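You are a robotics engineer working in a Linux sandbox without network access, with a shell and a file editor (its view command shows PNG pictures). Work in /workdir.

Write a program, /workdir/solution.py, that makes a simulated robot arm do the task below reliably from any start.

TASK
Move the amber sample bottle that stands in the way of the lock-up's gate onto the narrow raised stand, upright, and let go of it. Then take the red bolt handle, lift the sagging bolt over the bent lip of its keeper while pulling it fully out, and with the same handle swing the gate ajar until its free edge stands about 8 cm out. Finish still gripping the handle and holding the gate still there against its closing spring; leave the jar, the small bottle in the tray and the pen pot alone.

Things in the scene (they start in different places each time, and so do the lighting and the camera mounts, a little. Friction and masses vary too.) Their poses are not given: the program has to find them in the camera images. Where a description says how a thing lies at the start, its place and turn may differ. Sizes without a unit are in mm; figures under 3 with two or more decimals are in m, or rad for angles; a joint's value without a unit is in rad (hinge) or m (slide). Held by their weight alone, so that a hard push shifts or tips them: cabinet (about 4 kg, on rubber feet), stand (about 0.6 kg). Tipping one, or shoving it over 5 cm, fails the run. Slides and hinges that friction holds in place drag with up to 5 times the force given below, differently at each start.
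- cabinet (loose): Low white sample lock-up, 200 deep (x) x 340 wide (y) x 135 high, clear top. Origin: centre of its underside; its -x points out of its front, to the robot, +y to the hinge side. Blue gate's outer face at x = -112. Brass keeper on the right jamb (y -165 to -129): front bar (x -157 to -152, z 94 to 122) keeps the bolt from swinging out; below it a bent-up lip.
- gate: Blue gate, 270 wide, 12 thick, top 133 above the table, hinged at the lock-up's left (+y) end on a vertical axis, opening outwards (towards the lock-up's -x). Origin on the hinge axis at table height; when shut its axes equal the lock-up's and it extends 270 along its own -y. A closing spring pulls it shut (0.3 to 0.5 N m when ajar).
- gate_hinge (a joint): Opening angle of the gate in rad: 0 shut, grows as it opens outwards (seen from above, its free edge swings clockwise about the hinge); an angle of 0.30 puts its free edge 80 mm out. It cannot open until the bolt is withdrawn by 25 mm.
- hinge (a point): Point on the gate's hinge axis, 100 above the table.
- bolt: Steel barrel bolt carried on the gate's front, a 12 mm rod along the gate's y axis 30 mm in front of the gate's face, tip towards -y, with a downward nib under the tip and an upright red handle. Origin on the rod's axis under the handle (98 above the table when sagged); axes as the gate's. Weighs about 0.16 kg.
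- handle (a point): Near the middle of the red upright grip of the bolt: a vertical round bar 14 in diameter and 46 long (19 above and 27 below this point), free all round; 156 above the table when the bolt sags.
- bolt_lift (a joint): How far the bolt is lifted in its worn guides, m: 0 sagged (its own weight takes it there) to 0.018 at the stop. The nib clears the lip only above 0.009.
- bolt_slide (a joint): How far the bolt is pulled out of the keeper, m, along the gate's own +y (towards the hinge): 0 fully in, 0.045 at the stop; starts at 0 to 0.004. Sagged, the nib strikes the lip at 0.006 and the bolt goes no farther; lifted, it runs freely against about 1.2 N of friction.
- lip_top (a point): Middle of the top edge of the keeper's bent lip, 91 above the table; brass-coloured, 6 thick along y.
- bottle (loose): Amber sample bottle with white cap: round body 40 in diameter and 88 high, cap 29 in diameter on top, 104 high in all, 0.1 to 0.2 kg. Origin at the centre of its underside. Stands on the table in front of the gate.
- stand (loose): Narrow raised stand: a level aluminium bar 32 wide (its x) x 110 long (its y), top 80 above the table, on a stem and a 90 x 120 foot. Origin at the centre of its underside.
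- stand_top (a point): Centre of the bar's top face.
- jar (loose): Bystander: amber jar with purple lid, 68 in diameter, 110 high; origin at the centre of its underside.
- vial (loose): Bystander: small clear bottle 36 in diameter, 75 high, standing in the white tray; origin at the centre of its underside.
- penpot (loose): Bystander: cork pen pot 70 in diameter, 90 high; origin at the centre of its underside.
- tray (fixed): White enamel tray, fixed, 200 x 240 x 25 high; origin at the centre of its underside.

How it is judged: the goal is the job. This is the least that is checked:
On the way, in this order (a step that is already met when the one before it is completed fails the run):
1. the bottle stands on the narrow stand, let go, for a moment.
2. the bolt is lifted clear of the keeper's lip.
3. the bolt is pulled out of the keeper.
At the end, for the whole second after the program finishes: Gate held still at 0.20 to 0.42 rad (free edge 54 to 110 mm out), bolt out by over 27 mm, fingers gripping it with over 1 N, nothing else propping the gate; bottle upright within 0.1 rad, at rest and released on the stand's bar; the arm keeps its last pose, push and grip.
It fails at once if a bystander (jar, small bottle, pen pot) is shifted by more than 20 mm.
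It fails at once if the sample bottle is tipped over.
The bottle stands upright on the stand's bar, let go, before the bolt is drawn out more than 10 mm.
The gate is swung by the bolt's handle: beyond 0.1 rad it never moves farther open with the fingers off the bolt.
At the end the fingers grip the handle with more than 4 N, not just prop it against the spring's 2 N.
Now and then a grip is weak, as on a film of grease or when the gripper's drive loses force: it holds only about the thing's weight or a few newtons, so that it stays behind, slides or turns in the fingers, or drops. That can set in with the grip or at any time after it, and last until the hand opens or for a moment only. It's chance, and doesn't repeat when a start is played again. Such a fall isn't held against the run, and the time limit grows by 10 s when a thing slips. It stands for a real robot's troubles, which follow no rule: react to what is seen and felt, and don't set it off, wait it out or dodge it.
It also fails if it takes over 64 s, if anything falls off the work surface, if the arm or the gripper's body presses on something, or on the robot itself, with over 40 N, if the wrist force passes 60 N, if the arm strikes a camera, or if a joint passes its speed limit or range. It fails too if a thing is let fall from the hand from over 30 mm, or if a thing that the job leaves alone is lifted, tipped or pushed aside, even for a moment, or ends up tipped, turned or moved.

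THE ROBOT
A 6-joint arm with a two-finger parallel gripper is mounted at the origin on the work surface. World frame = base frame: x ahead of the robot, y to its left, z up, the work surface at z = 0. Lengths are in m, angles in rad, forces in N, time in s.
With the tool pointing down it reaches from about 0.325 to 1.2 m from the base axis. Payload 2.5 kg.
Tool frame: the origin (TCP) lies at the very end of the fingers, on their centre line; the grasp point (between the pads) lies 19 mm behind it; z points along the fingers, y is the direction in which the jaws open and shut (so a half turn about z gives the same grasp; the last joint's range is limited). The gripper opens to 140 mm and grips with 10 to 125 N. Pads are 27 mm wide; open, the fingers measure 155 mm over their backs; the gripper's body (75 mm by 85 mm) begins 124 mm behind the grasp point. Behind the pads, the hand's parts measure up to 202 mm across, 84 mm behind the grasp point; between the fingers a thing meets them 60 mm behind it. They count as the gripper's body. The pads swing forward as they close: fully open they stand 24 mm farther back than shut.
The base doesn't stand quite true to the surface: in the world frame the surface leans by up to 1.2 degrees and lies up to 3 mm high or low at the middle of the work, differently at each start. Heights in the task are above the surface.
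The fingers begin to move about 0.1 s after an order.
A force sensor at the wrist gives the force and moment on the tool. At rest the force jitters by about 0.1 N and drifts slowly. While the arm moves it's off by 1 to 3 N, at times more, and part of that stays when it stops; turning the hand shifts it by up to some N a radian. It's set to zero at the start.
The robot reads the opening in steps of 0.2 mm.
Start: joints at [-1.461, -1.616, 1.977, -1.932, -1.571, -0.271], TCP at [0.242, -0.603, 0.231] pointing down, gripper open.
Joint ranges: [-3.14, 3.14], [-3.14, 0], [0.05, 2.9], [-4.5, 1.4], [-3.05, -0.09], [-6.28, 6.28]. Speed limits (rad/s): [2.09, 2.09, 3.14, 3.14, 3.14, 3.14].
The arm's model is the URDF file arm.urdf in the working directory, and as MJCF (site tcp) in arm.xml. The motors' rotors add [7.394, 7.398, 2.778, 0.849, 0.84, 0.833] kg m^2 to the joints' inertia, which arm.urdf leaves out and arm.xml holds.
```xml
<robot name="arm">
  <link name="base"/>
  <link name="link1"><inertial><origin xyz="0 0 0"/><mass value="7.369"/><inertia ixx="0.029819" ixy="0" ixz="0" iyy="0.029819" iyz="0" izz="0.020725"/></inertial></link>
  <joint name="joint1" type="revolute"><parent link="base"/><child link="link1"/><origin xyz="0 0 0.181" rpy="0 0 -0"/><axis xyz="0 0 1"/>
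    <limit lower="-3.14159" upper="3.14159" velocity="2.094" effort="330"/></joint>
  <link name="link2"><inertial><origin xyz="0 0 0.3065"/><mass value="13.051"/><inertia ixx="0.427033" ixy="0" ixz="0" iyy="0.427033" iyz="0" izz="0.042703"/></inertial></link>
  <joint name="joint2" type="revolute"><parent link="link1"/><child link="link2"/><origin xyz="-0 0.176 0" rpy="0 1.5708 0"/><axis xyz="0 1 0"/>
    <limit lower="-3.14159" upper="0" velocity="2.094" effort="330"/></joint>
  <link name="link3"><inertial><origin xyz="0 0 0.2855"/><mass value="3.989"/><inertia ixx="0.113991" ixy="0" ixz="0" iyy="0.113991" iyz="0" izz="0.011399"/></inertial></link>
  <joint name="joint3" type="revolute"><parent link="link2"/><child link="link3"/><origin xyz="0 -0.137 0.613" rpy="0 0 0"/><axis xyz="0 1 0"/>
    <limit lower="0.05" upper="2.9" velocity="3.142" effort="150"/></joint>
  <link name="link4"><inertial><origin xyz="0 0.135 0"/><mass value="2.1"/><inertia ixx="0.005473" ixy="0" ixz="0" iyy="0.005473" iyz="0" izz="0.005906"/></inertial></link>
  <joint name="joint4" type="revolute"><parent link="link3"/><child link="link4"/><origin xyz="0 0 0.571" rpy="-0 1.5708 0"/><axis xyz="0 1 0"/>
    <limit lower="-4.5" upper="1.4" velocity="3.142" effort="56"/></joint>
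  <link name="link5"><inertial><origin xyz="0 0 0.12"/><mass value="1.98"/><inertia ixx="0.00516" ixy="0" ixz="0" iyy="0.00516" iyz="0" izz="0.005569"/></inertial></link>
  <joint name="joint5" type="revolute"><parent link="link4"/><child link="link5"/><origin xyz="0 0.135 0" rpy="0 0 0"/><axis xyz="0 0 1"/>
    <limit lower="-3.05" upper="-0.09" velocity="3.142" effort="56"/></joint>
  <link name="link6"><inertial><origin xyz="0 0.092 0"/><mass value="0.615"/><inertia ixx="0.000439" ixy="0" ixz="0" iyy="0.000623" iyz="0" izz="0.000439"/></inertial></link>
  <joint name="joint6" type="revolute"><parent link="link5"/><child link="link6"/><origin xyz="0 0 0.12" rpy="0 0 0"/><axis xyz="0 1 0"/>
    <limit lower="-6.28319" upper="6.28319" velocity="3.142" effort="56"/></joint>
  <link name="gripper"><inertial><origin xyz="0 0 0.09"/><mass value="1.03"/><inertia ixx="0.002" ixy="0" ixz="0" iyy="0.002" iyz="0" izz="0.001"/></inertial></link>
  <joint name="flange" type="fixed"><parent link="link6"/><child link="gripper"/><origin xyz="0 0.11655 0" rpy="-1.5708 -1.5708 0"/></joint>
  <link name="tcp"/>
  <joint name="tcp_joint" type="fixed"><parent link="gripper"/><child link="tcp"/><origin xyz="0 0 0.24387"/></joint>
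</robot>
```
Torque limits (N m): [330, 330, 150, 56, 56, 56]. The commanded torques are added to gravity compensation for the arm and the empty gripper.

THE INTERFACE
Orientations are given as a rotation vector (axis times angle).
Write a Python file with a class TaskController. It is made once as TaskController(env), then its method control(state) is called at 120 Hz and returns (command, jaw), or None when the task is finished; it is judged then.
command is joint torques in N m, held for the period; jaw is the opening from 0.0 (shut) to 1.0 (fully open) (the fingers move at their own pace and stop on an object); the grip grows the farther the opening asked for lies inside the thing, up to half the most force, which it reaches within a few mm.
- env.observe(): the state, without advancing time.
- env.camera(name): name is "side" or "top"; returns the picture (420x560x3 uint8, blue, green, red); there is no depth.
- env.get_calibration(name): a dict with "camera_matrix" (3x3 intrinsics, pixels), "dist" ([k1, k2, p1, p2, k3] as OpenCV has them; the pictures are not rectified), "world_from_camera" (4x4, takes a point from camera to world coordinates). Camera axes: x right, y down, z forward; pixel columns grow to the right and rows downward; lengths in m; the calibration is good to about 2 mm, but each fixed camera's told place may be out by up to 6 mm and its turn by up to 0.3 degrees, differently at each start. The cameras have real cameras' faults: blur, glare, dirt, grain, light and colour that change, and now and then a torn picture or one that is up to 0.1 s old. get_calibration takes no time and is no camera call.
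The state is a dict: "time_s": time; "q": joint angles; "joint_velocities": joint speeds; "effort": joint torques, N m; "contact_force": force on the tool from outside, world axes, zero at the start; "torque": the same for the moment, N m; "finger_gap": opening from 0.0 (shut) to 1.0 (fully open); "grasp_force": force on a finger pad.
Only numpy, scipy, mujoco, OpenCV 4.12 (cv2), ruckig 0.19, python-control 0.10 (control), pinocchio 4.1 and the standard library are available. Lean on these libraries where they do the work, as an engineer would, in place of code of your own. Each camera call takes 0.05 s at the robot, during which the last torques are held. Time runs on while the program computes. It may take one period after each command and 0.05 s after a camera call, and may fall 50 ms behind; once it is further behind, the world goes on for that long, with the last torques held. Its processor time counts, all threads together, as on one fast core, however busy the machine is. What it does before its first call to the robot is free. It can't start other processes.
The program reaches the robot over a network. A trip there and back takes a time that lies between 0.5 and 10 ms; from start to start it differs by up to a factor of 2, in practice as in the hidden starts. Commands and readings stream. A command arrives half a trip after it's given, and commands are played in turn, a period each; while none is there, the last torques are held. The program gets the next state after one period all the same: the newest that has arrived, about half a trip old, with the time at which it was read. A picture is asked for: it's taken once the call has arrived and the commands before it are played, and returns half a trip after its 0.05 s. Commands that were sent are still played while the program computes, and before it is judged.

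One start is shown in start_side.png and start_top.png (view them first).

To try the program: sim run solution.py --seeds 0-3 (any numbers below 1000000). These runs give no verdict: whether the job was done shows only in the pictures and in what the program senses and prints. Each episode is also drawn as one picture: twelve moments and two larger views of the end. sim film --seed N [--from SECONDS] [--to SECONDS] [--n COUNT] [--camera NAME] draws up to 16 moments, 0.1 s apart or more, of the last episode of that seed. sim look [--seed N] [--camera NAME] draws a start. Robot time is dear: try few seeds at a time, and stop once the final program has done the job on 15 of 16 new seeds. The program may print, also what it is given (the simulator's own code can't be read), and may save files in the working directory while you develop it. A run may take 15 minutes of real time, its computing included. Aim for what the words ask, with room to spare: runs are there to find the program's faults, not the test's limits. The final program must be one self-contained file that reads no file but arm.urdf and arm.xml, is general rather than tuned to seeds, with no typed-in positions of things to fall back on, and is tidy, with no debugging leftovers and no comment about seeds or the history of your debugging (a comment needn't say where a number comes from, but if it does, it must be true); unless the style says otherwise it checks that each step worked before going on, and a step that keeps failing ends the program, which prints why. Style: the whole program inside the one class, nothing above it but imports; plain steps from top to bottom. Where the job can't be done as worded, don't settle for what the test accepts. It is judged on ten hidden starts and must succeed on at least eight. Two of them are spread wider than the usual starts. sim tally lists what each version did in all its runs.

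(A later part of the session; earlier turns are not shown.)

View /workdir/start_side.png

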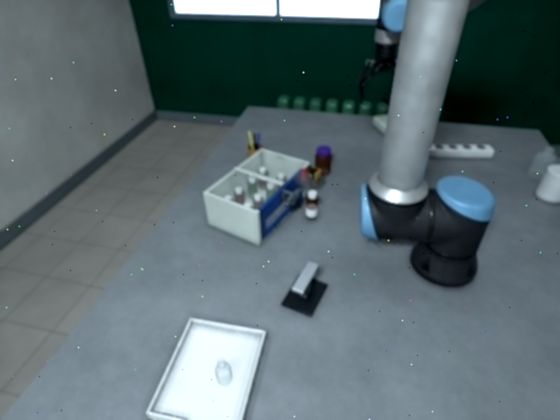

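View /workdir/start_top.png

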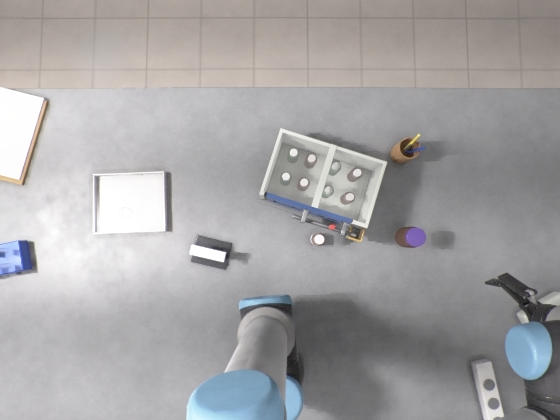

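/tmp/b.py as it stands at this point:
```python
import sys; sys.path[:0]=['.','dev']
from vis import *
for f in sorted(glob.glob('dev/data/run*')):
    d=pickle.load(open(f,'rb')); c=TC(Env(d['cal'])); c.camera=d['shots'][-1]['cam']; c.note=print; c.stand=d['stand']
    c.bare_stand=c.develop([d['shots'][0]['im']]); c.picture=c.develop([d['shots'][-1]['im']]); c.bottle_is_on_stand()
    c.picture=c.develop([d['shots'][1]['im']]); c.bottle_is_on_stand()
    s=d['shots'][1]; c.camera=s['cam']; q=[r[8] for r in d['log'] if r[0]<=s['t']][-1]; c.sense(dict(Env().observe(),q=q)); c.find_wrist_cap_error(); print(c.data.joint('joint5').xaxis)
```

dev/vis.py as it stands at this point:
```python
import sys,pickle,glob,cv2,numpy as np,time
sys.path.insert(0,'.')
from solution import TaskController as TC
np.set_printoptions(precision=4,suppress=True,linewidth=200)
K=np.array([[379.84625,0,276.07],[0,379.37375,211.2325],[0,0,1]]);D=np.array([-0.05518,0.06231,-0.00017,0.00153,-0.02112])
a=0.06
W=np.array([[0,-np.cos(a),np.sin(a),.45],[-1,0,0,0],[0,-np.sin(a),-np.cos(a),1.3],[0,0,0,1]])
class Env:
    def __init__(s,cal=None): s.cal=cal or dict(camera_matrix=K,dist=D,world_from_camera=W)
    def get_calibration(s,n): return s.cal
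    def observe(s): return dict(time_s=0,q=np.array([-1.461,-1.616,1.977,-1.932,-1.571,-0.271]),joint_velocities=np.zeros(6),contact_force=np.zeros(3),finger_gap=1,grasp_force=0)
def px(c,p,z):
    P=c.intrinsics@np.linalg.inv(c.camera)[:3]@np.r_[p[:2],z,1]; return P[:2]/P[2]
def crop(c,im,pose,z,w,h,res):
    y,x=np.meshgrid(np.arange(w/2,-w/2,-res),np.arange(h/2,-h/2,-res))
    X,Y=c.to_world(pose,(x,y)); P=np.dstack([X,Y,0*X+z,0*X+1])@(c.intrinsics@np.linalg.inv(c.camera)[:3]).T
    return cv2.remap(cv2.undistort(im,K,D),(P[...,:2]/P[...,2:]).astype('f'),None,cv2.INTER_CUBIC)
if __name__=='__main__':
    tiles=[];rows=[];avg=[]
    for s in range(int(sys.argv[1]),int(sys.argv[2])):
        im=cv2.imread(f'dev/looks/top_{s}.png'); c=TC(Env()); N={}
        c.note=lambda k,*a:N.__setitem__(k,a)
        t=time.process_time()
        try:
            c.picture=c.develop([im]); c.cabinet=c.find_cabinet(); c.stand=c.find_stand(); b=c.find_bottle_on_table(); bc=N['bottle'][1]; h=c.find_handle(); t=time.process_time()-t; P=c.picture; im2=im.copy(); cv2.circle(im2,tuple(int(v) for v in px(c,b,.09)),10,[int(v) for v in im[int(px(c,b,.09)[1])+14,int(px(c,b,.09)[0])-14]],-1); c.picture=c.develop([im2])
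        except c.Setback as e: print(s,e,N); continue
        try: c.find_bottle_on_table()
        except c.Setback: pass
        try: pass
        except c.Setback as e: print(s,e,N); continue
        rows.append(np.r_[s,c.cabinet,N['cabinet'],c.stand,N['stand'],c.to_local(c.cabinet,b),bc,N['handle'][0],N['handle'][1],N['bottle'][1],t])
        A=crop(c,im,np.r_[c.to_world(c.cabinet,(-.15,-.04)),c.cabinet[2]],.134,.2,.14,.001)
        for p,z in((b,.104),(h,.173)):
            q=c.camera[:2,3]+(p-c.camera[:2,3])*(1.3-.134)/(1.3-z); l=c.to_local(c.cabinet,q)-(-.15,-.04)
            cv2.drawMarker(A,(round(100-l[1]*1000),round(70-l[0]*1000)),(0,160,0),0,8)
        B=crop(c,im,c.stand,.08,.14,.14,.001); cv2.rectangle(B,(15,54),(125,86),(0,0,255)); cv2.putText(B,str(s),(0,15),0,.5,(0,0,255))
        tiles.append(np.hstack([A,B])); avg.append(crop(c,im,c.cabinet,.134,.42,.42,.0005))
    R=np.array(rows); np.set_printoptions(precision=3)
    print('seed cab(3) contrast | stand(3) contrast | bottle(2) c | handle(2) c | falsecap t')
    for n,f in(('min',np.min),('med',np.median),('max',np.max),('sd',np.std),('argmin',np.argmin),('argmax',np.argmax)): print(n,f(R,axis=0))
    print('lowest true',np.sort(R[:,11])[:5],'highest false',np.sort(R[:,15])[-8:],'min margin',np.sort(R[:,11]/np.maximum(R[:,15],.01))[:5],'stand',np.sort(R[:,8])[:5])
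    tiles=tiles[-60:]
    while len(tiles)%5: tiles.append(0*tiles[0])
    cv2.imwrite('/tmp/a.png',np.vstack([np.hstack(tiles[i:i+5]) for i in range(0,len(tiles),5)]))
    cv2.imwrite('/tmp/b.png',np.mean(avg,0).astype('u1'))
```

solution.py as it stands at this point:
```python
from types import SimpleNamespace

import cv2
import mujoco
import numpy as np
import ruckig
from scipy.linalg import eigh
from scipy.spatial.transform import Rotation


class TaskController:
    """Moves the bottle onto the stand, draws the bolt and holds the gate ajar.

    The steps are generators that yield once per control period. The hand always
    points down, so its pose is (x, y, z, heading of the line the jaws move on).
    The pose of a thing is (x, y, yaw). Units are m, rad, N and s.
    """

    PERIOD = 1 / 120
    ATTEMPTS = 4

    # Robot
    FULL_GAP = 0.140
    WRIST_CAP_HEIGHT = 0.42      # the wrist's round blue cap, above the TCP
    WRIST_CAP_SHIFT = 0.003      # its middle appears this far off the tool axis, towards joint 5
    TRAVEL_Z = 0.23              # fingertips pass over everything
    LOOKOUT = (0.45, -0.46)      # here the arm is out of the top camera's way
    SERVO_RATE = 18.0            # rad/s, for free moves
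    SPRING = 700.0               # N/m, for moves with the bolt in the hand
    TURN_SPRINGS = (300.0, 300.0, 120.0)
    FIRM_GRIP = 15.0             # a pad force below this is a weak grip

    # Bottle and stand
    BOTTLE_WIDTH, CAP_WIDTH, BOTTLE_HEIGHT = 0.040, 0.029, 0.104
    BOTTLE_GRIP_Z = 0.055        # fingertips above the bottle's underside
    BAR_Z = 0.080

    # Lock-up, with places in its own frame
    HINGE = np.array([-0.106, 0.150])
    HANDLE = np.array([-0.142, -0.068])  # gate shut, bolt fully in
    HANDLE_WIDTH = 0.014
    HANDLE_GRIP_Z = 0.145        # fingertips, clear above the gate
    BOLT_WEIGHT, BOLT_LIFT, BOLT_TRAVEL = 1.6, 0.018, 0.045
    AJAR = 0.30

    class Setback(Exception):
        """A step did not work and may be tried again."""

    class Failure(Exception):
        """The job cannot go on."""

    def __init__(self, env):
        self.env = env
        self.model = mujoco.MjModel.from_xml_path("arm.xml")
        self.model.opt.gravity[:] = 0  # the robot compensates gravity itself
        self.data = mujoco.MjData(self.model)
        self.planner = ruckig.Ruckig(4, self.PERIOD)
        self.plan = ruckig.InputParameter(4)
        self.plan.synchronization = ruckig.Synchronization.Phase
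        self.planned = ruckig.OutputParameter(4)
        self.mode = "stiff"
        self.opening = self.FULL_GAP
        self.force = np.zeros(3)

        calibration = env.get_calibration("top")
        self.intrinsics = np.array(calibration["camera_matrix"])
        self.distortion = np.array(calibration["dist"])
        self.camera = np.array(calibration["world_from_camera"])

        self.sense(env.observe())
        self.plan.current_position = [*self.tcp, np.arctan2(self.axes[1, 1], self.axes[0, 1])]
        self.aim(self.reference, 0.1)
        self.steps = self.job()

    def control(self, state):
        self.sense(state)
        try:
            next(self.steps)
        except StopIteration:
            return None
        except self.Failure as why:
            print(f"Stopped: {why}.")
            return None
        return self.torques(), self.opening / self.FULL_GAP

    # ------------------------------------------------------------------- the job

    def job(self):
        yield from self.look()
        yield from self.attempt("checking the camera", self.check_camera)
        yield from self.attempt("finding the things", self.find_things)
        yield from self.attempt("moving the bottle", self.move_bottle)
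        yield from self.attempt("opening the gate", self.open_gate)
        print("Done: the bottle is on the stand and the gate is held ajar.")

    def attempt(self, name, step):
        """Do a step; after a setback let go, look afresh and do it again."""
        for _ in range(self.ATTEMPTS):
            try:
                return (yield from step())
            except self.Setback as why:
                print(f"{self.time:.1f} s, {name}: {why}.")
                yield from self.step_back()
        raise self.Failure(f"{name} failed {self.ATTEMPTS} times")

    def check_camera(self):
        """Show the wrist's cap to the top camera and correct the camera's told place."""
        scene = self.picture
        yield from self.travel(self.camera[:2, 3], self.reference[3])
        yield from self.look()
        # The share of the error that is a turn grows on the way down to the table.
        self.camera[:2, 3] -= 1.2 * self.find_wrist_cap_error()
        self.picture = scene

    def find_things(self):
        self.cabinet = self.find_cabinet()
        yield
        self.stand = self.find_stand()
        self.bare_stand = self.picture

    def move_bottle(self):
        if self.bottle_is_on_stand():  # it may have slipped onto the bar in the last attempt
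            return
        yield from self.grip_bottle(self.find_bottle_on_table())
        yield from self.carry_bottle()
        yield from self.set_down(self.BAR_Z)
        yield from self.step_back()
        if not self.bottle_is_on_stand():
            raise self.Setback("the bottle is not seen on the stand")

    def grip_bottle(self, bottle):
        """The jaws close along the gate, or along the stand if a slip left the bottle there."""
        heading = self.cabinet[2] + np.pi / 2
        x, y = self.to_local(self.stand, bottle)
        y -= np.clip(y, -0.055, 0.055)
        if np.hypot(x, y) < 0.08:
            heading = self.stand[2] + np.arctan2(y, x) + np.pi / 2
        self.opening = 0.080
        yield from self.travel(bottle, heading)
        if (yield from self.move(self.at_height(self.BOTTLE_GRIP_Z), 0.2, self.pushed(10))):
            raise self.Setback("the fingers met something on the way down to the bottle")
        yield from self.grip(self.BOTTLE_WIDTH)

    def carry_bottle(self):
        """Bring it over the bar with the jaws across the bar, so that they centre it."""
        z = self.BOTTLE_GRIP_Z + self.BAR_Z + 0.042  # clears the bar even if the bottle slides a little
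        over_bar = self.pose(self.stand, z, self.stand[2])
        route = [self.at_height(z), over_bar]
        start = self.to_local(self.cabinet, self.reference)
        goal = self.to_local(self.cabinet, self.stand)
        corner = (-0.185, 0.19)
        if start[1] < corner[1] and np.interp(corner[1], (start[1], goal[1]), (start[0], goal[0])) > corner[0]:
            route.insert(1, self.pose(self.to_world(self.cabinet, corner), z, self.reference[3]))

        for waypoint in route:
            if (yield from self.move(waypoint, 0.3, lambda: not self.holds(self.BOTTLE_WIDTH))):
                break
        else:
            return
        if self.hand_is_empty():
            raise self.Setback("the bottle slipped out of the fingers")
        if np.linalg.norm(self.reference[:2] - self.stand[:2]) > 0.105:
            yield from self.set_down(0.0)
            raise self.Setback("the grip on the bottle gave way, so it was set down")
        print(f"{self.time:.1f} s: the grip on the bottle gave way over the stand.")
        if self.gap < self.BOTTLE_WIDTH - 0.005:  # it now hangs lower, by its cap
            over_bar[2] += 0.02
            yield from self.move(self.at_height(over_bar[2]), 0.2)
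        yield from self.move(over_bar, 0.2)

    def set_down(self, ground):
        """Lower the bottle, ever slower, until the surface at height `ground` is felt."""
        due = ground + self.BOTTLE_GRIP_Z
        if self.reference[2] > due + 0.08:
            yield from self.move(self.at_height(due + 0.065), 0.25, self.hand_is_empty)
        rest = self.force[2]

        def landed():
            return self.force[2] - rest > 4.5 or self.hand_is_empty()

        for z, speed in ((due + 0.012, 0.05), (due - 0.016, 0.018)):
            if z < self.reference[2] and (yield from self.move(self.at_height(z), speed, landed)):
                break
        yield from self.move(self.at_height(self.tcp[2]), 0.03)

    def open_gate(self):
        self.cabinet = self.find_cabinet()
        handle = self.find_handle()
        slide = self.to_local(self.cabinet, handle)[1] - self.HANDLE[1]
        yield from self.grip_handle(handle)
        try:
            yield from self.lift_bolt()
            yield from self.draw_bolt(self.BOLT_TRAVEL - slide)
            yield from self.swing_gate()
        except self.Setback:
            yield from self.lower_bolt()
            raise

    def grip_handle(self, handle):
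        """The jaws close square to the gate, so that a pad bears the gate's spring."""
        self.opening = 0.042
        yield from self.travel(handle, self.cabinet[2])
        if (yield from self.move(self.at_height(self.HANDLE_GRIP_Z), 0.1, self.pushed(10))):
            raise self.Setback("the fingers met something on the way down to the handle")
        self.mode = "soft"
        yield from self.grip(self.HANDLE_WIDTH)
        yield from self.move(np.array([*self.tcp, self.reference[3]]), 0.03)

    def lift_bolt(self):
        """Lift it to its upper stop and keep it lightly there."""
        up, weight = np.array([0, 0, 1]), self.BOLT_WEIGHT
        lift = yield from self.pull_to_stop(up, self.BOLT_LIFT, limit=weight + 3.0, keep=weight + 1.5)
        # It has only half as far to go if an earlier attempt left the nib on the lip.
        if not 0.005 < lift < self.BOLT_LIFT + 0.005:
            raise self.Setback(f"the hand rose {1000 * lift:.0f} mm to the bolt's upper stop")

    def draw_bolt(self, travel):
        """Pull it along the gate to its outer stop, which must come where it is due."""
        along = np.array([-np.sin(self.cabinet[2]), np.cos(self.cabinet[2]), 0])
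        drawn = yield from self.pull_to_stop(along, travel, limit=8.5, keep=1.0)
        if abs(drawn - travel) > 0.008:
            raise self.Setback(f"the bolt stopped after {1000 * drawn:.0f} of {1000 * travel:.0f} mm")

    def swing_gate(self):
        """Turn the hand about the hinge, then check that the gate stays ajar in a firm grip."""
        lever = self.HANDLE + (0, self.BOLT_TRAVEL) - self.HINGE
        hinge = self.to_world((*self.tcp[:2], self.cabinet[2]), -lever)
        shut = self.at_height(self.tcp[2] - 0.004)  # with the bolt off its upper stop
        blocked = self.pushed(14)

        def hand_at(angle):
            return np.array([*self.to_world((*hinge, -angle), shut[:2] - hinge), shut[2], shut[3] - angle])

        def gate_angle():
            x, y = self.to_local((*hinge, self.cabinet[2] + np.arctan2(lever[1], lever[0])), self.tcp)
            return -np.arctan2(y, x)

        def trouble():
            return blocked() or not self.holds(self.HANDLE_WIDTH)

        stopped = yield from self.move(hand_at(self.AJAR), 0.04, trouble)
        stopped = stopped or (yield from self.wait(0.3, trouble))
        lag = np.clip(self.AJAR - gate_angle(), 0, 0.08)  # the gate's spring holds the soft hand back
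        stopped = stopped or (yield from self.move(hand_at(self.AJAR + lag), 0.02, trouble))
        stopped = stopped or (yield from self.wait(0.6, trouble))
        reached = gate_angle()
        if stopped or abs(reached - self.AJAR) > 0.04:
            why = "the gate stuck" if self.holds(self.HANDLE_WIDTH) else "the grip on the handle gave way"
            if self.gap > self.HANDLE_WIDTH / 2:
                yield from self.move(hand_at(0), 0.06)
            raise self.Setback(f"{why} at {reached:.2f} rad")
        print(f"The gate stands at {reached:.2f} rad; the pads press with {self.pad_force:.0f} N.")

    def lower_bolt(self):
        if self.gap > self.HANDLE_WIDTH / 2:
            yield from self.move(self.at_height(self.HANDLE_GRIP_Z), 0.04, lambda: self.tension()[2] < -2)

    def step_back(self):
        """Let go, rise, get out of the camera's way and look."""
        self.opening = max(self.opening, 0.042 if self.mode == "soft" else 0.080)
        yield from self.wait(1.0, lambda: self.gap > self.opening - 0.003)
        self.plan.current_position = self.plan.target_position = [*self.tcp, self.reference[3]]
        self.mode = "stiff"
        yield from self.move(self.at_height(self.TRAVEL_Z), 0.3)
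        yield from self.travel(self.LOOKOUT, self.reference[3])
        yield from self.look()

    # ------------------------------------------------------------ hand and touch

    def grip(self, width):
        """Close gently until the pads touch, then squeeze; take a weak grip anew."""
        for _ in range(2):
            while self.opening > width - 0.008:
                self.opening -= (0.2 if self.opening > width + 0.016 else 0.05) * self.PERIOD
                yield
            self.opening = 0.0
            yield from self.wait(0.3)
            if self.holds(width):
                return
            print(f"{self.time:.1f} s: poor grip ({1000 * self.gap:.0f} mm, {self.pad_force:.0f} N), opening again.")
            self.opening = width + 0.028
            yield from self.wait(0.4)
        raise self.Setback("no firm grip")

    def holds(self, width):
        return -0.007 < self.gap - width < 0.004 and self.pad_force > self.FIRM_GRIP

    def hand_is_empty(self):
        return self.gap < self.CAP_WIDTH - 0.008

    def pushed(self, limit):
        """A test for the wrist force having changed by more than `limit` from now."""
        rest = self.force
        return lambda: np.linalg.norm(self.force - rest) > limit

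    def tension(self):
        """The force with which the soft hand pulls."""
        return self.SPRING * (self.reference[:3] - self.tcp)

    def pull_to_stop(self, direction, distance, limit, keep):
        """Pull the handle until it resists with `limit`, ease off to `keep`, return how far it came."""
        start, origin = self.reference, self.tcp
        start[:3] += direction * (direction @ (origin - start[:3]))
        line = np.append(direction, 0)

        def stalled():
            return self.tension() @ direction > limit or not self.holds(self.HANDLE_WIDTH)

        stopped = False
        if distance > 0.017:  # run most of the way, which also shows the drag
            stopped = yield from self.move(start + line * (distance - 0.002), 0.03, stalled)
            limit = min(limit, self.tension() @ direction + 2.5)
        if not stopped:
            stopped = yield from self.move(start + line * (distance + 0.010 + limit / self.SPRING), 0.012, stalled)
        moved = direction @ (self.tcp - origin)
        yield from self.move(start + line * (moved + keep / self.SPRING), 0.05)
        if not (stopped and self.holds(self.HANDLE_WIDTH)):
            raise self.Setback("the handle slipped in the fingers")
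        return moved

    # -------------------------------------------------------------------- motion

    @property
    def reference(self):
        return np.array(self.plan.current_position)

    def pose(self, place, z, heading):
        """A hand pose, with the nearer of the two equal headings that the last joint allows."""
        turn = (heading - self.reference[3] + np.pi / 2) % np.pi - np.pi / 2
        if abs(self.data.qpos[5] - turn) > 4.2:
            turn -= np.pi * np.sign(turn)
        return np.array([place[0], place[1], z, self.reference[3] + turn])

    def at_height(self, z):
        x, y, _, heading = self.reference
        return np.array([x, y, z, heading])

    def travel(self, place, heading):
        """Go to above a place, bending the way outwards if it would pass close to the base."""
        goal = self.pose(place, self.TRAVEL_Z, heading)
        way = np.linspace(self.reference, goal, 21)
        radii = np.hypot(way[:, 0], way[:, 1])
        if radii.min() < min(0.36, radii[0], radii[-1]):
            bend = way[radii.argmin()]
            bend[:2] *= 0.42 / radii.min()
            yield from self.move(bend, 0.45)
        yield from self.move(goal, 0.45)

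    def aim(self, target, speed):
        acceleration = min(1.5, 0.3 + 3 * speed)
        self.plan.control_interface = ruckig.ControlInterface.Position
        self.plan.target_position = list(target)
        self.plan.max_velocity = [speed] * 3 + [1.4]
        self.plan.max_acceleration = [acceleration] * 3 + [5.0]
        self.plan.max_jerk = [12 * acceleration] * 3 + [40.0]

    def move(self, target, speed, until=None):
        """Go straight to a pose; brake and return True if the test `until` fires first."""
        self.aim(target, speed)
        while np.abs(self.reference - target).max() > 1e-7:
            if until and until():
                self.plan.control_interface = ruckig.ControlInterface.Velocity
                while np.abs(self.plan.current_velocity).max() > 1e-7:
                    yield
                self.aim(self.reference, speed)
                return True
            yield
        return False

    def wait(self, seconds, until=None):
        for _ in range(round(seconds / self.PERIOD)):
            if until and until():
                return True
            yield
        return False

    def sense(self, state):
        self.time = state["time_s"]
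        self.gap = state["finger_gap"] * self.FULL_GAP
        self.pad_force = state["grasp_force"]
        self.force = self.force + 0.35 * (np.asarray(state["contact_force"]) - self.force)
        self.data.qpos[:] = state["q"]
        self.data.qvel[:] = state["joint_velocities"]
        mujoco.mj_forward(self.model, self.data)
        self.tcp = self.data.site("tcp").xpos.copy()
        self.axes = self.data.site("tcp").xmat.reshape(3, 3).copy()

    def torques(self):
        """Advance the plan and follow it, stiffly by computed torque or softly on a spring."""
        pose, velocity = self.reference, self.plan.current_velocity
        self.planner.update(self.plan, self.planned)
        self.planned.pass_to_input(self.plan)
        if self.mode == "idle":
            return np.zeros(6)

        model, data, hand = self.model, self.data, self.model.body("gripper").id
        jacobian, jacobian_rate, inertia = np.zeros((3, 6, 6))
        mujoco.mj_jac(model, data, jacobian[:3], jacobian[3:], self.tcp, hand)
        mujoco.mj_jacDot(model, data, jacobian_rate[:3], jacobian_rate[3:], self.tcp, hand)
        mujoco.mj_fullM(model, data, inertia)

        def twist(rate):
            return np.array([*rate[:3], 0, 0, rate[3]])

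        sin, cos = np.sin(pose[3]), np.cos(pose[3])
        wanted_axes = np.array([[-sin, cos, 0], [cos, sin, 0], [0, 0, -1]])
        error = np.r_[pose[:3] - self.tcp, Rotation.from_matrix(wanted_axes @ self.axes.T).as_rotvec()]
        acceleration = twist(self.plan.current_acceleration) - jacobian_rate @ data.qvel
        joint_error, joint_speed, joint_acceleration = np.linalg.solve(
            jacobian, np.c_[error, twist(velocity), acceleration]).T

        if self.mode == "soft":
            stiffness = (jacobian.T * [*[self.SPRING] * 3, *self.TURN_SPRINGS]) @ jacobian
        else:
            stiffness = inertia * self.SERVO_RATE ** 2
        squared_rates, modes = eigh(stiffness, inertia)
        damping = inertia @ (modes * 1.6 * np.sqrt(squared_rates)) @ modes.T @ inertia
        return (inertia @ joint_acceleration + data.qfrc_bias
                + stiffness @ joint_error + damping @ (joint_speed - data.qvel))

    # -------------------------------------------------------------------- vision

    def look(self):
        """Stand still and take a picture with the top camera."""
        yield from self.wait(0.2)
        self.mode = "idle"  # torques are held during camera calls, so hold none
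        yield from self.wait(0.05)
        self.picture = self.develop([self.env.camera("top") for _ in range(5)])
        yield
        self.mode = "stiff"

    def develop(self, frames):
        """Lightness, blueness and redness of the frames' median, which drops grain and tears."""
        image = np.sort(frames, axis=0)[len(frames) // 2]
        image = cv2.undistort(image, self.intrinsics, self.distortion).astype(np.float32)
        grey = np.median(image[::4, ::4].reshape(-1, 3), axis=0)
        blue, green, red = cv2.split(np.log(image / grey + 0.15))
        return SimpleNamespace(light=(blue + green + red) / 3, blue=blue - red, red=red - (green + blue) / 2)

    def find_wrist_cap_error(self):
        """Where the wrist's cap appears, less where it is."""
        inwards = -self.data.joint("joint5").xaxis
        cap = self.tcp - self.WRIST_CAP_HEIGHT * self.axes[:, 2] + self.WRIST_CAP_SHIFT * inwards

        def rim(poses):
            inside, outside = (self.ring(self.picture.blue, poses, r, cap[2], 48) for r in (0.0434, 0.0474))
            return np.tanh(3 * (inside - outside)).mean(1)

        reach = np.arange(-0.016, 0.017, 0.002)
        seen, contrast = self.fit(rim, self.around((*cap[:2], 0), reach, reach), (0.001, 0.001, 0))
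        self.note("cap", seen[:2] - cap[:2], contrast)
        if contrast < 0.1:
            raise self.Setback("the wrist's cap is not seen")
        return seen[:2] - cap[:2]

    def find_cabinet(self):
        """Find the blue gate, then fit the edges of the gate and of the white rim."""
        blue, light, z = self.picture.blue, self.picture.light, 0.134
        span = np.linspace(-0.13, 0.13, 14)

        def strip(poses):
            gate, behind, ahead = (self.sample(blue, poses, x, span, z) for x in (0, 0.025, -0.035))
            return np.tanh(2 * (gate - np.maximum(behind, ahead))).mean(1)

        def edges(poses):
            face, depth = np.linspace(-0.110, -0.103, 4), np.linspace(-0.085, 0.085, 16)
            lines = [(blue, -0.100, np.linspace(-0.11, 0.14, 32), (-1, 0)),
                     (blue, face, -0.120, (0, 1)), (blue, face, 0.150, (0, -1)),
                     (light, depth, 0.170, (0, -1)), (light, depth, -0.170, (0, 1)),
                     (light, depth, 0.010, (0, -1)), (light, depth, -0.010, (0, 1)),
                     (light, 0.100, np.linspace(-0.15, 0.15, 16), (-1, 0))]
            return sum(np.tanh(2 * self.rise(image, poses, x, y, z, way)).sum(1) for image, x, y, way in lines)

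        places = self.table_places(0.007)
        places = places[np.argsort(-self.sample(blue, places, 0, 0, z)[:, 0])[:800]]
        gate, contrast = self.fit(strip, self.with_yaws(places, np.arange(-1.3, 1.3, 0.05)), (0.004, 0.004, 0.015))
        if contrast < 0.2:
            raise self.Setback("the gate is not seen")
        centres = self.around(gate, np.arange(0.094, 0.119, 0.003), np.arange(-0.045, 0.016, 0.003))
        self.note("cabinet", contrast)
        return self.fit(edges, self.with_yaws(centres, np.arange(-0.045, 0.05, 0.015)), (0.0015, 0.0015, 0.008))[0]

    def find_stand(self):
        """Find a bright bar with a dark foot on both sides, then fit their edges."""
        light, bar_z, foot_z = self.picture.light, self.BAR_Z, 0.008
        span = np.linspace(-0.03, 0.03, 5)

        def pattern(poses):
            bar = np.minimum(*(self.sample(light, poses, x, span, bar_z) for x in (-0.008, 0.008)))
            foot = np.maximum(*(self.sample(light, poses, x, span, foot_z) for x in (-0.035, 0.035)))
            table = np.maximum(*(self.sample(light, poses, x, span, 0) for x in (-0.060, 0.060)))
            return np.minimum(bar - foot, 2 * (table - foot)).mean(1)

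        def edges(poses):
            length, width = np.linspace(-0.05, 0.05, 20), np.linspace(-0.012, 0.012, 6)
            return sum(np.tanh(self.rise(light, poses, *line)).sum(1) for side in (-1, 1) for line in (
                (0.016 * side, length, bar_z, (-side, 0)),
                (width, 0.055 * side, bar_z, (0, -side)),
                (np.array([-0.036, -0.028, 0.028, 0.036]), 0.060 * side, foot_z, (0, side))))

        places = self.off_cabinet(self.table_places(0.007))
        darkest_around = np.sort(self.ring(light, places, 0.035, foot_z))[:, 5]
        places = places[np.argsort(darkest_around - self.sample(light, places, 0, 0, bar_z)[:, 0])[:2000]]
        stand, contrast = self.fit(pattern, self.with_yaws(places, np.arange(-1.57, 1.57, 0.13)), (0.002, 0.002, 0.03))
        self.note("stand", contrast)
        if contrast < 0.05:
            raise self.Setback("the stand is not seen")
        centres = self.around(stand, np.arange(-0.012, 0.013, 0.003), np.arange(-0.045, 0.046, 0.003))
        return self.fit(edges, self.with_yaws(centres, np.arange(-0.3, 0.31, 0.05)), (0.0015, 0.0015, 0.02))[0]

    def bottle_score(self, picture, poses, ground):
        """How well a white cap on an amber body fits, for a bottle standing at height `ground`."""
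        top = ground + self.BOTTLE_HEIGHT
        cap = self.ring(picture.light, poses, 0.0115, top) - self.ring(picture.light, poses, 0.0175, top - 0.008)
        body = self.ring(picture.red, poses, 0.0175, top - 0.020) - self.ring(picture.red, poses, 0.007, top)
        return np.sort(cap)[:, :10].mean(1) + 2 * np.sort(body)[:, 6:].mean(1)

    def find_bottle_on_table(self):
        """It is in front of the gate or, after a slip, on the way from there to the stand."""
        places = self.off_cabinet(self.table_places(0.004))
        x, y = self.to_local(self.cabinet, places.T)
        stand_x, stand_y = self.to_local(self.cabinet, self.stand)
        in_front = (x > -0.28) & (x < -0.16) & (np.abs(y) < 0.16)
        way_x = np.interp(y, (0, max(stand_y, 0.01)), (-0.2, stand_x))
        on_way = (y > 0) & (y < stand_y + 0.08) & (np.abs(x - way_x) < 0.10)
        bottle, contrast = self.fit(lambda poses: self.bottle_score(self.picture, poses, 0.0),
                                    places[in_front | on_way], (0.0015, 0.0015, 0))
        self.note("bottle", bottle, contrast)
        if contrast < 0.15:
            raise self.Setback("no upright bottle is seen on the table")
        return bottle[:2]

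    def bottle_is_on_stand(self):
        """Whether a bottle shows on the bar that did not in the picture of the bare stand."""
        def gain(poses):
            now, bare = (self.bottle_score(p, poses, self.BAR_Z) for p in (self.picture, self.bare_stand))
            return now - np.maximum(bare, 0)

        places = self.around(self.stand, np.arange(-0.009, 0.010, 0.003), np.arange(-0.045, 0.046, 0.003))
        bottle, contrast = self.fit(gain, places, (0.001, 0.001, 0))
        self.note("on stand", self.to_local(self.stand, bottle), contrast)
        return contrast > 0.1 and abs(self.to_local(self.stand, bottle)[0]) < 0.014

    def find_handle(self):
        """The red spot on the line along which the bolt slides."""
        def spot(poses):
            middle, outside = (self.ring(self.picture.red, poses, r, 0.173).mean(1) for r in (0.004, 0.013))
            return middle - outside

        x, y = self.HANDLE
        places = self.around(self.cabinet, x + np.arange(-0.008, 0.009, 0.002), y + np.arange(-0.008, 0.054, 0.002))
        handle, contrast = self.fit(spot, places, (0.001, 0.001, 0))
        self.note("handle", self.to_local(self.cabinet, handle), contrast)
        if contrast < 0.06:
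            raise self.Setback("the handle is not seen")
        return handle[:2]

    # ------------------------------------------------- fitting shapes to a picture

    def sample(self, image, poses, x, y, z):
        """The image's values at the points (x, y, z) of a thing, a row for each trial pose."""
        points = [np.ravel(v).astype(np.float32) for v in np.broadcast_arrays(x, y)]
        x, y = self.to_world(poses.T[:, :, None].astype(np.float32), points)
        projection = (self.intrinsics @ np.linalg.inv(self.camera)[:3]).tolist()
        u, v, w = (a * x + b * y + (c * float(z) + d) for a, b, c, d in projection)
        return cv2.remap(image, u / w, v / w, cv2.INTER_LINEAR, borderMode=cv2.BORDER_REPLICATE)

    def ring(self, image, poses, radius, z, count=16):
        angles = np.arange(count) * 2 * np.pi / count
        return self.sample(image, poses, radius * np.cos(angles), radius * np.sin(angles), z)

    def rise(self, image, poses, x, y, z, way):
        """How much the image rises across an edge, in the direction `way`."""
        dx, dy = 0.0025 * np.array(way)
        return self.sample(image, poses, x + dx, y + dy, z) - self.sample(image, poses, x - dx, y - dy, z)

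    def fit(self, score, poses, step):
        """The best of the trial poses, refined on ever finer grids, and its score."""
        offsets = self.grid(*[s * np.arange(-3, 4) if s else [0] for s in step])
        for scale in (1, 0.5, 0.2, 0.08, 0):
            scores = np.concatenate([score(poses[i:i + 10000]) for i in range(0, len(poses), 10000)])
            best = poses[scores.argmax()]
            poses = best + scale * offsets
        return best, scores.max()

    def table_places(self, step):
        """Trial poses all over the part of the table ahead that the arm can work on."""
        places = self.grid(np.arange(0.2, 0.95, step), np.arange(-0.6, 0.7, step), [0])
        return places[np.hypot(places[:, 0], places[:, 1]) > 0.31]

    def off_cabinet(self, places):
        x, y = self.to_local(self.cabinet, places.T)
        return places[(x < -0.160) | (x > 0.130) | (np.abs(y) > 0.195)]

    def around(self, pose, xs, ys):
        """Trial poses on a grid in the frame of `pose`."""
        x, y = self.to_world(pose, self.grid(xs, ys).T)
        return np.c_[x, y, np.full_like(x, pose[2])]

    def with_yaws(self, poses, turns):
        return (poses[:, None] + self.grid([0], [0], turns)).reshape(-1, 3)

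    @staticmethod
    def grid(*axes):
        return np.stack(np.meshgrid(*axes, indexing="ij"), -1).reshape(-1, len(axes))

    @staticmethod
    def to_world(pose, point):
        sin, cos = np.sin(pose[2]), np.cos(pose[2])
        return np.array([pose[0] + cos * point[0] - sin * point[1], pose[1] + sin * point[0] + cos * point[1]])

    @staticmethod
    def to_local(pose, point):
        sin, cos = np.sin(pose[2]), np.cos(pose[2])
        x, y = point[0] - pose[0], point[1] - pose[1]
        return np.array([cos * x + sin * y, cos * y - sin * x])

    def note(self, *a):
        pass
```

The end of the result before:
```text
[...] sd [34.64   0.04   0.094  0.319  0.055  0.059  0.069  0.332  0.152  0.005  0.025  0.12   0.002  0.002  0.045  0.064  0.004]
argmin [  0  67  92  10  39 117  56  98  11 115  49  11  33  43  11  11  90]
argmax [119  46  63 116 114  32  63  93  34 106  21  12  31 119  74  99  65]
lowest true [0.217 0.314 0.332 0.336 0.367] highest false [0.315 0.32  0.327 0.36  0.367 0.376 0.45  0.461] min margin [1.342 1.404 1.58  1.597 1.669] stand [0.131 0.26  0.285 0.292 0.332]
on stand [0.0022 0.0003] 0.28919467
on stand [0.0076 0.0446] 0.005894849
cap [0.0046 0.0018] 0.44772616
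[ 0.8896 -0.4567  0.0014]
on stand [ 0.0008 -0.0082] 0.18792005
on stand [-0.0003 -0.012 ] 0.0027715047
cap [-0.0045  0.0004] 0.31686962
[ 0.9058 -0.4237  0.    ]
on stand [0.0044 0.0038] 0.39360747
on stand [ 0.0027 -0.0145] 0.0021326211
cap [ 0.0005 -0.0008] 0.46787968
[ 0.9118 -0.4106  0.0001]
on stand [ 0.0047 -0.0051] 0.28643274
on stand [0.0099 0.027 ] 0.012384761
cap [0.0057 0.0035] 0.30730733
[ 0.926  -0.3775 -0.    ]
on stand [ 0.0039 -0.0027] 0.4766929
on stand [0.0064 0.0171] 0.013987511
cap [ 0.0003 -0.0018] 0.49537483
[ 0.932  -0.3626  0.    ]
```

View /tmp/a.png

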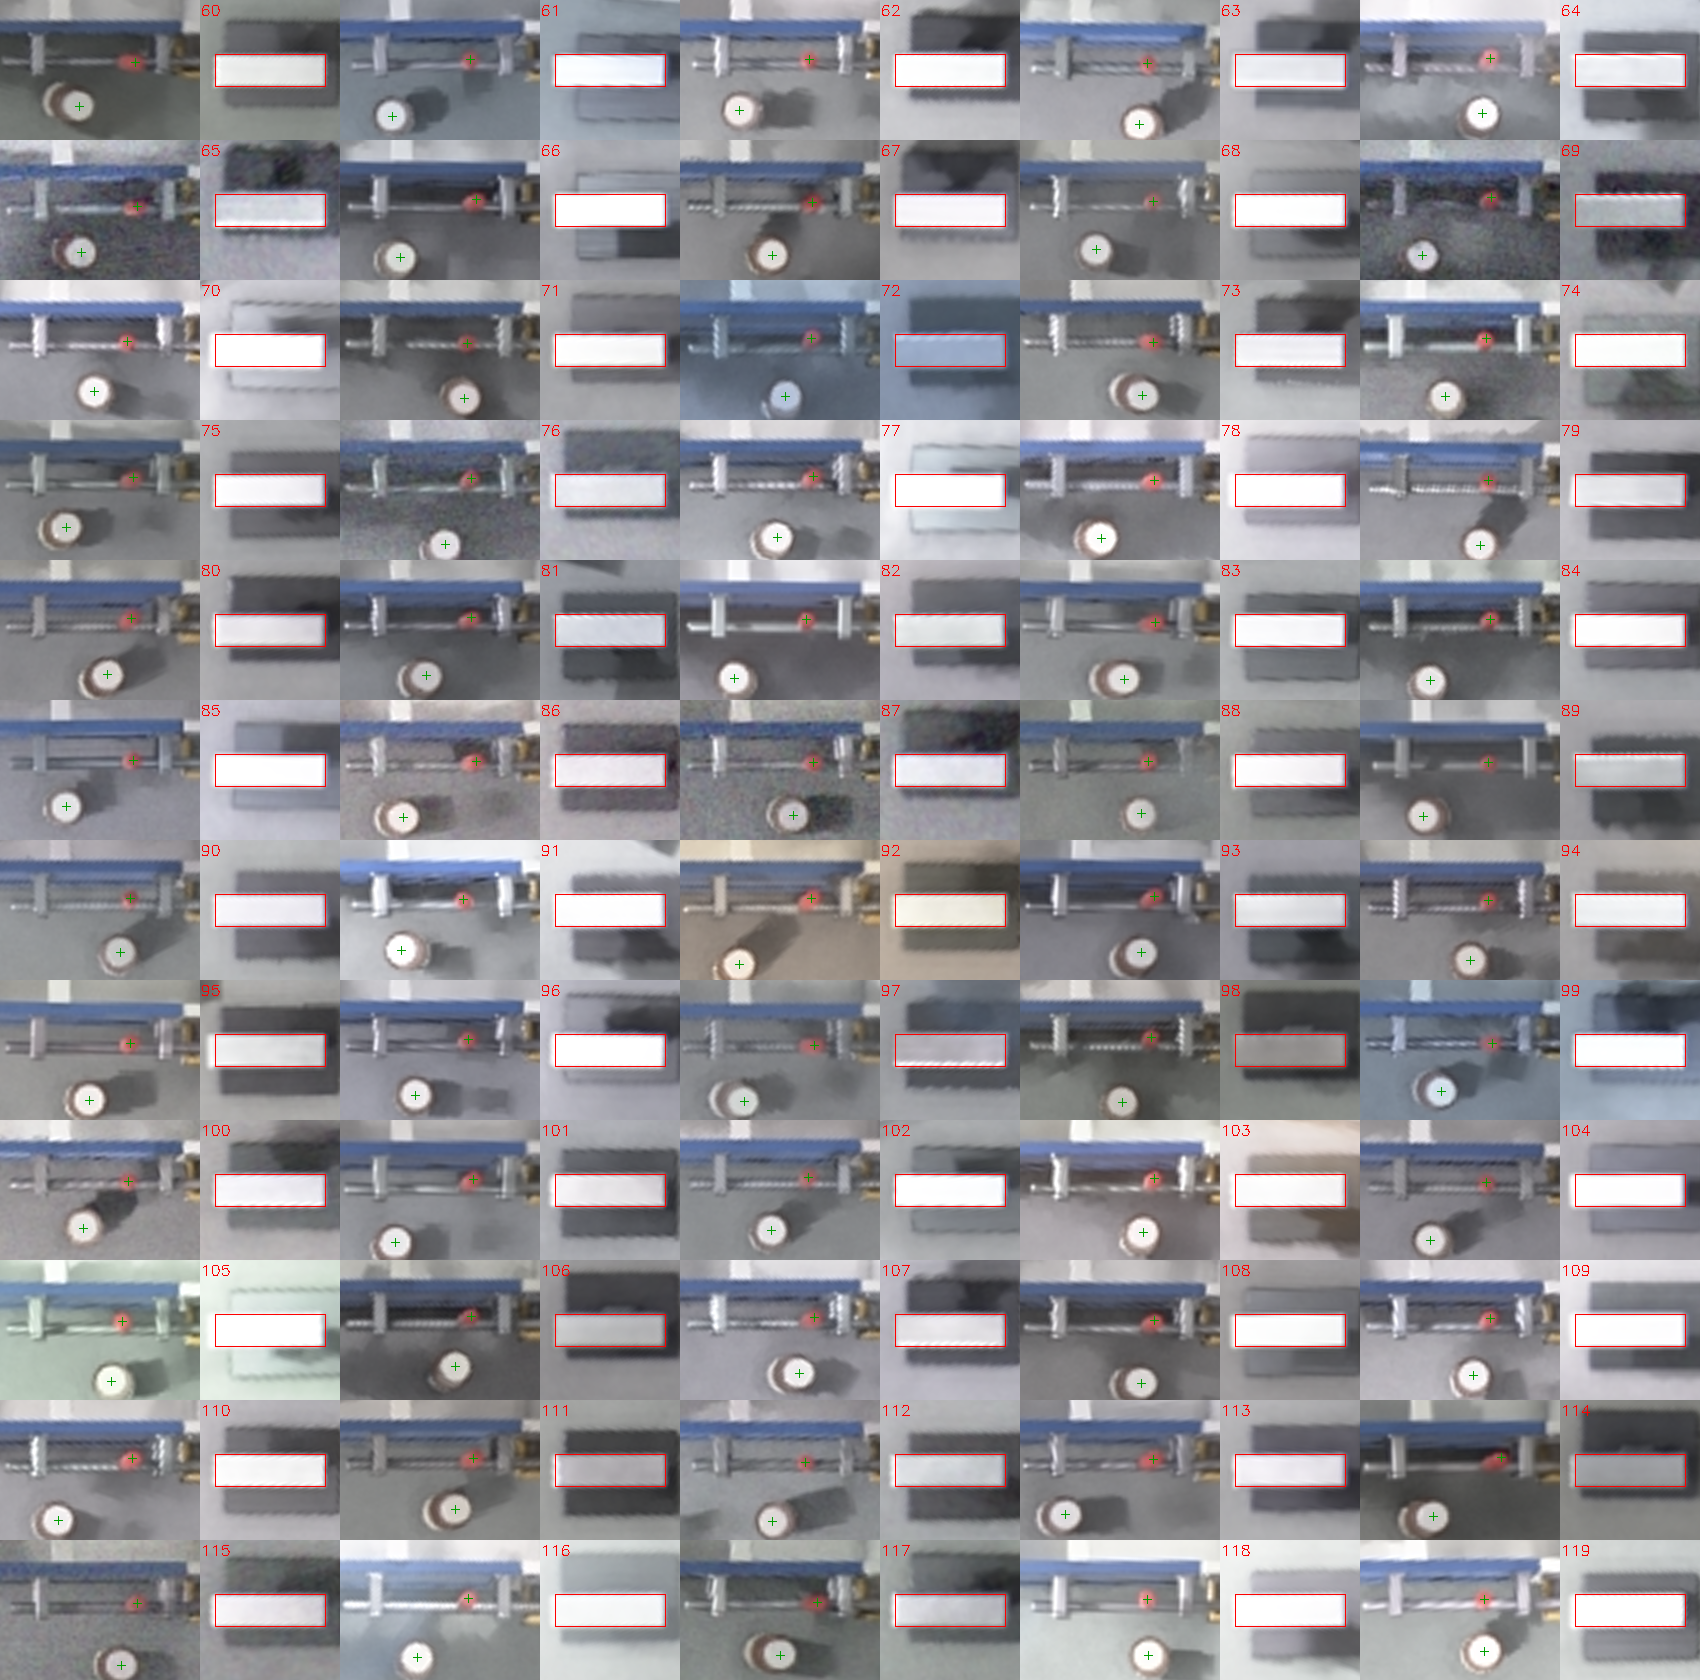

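```bash
cd /workdir; cat > /tmp/edit.py <<'E'
s=open('solution.py').read()
def rep(a,b):
    global s
    assert s.count(a)==1,a
    s=s.replace(a,b)
a=s.index("    def find_bottle_on_table("); b=s.index("    def find_handle(")
s=s[:a]+'''    def new_bottle_score(self, poses, ground):
        """The same, less what looked like a bottle there in the first picture."""
        now, before = (self.bottle_score(picture, poses, ground) for picture in (self.picture, self.first_picture))
        return now - np.maximum(before, 0)

    def find_bottle_on_table(self):
        """It is in front of the gate or, after a slip, on the way from there to the stand."""
        places = self.off_cabinet(self.table_places(0.004))
        x, y = self.to_local(self.cabinet, places.T)
        stand_x, stand_y = self.to_local(self.cabinet, self.stand)
        way_x = np.interp(y, (0, max(stand_y, 0.01)), (-0.2, stand_x))
        in_front = places[(x > -0.28) & (x < -0.16) & (np.abs(y) < 0.14)]
        on_way = places[(y > 0) & (y < max(stand_y, 0) + 0.08) & (np.abs(x - way_x) < 0.10)]
        step = (0.0015, 0.0015, 0)
        bottle, contrast = max(self.fit(lambda poses: self.bottle_score(self.picture, poses, 0), in_front, step),
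                               self.fit(lambda poses: self.new_bottle_score(poses, 0), on_way, step),
                               key=lambda found: found[1])
        self.note("bottle", bottle, contrast)
        if contrast < 0.14:
            raise self.Setback("no upright bottle is seen on the table")
        return bottle[:2]

    def bottle_is_on_stand(self):
        places = self.around(self.stand, np.arange(-0.009, 0.010, 0.003), np.arange(-0.045, 0.046, 0.003))
        bottle, contrast = self.fit(lambda poses: self.new_bottle_score(poses, self.BAR_Z), places, (0.001, 0.001, 0))
        self.note("on stand", self.to_local(self.stand, bottle), contrast)
        return contrast > 0.08 and abs(self.to_local(self.stand, bottle)[0]) < 0.014

'''+s[b:]
rep("self.bare_stand = self.picture","self.first_picture = self.picture")
open('solution.py','w').write(s)
s=open('dev/vis.py').read()
rep("c.picture=c.develop([im]);","c.first_picture=c.picture=c.develop([im]);")
open('dev/vis.py','w').write(s)
E
python /tmp/edit.py; python dev/vis.py 0 120 | tail -1
cat > /tmp/b.py <<'E'
import sys; sys.path[:0]=['.','dev']
from vis import *
R=[]
for s in range(120):
    im=cv2.imread(f'dev/looks/top_{s}.png'); c=TC(Env()); N={}; c.note=lambda k,*a:N.__setitem__(k,a)
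    c.picture=c.develop([im]); c.cabinet=c.find_cabinet(); g=N['cabinet'][0]; st=c.find_stand(); t=N['stand'][0]
    tp=c.table_places; c.table_places=lambda k:(lambda p:p[np.linalg.norm(p[:,:2]-st[:2],axis=1)>.09])(tp(k))
    try: c.find_stand()
    except c.Setback: pass
    c.table_places=lambda k:(lambda p:p[np.linalg.norm(p[:,:2]-c.to_world(c.cabinet,(-.106,0)),axis=1)>.25])(tp(k))
    try: c.find_cabinet()
    except c.Setback: pass
    R.append((s,t,N['stand'][0],g,N['cabinet'][0],np.hypot(*st[:2]),*c.to_local(c.cabinet,st)))
R=np.array(R); print(R[np.argsort(R[:,1]/np.maximum(R[:,2],.01))[:8]]); print(R.min(0),R.max(0))
E
python /tmp/b.py
```

```text
lowest true [0.217 0.314 0.332 0.336 0.367] highest false [0.285 0.287 0.289 0.29  0.295 0.304 0.309 0.32 ] min margin [1.597 1.734 1.74  1.842 1.904] stand [0.131 0.26  0.285 0.292 0.332]
[[ 11.       0.131    0.1234   0.5786   0.5786   0.5792  -0.3621   0.4415]
 [ 77.       0.2918   0.2048   0.6778   0.6778   0.4982  -0.2447   0.4353]
 [105.       0.2596   0.1567   0.6241   0.6241   0.5394  -0.3709   0.2716]
 [ 66.       0.4105   0.235    0.6425   0.6425   0.6637  -0.1479   0.5322]
 [ 70.       0.2853   0.1625   0.6858   0.6858   0.5872  -0.0963   0.3153]
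 [118.       0.3321   0.174    0.5809   0.5809   0.5049  -0.3179   0.2613]
 [ 21.       0.4556   0.2301   0.74     0.74     0.5228  -0.4341   0.2427]
 [ 20.       0.5185   0.2605   0.6987   0.6987   0.5992  -0.2543   0.3621]]
[ 0.      0.131   0.0795  0.4106  0.2066  0.4319 -0.5566  0.1706] [119.       0.9339   0.3802   0.7502   0.7502   0.6707   0.0952   0.58  ]
```

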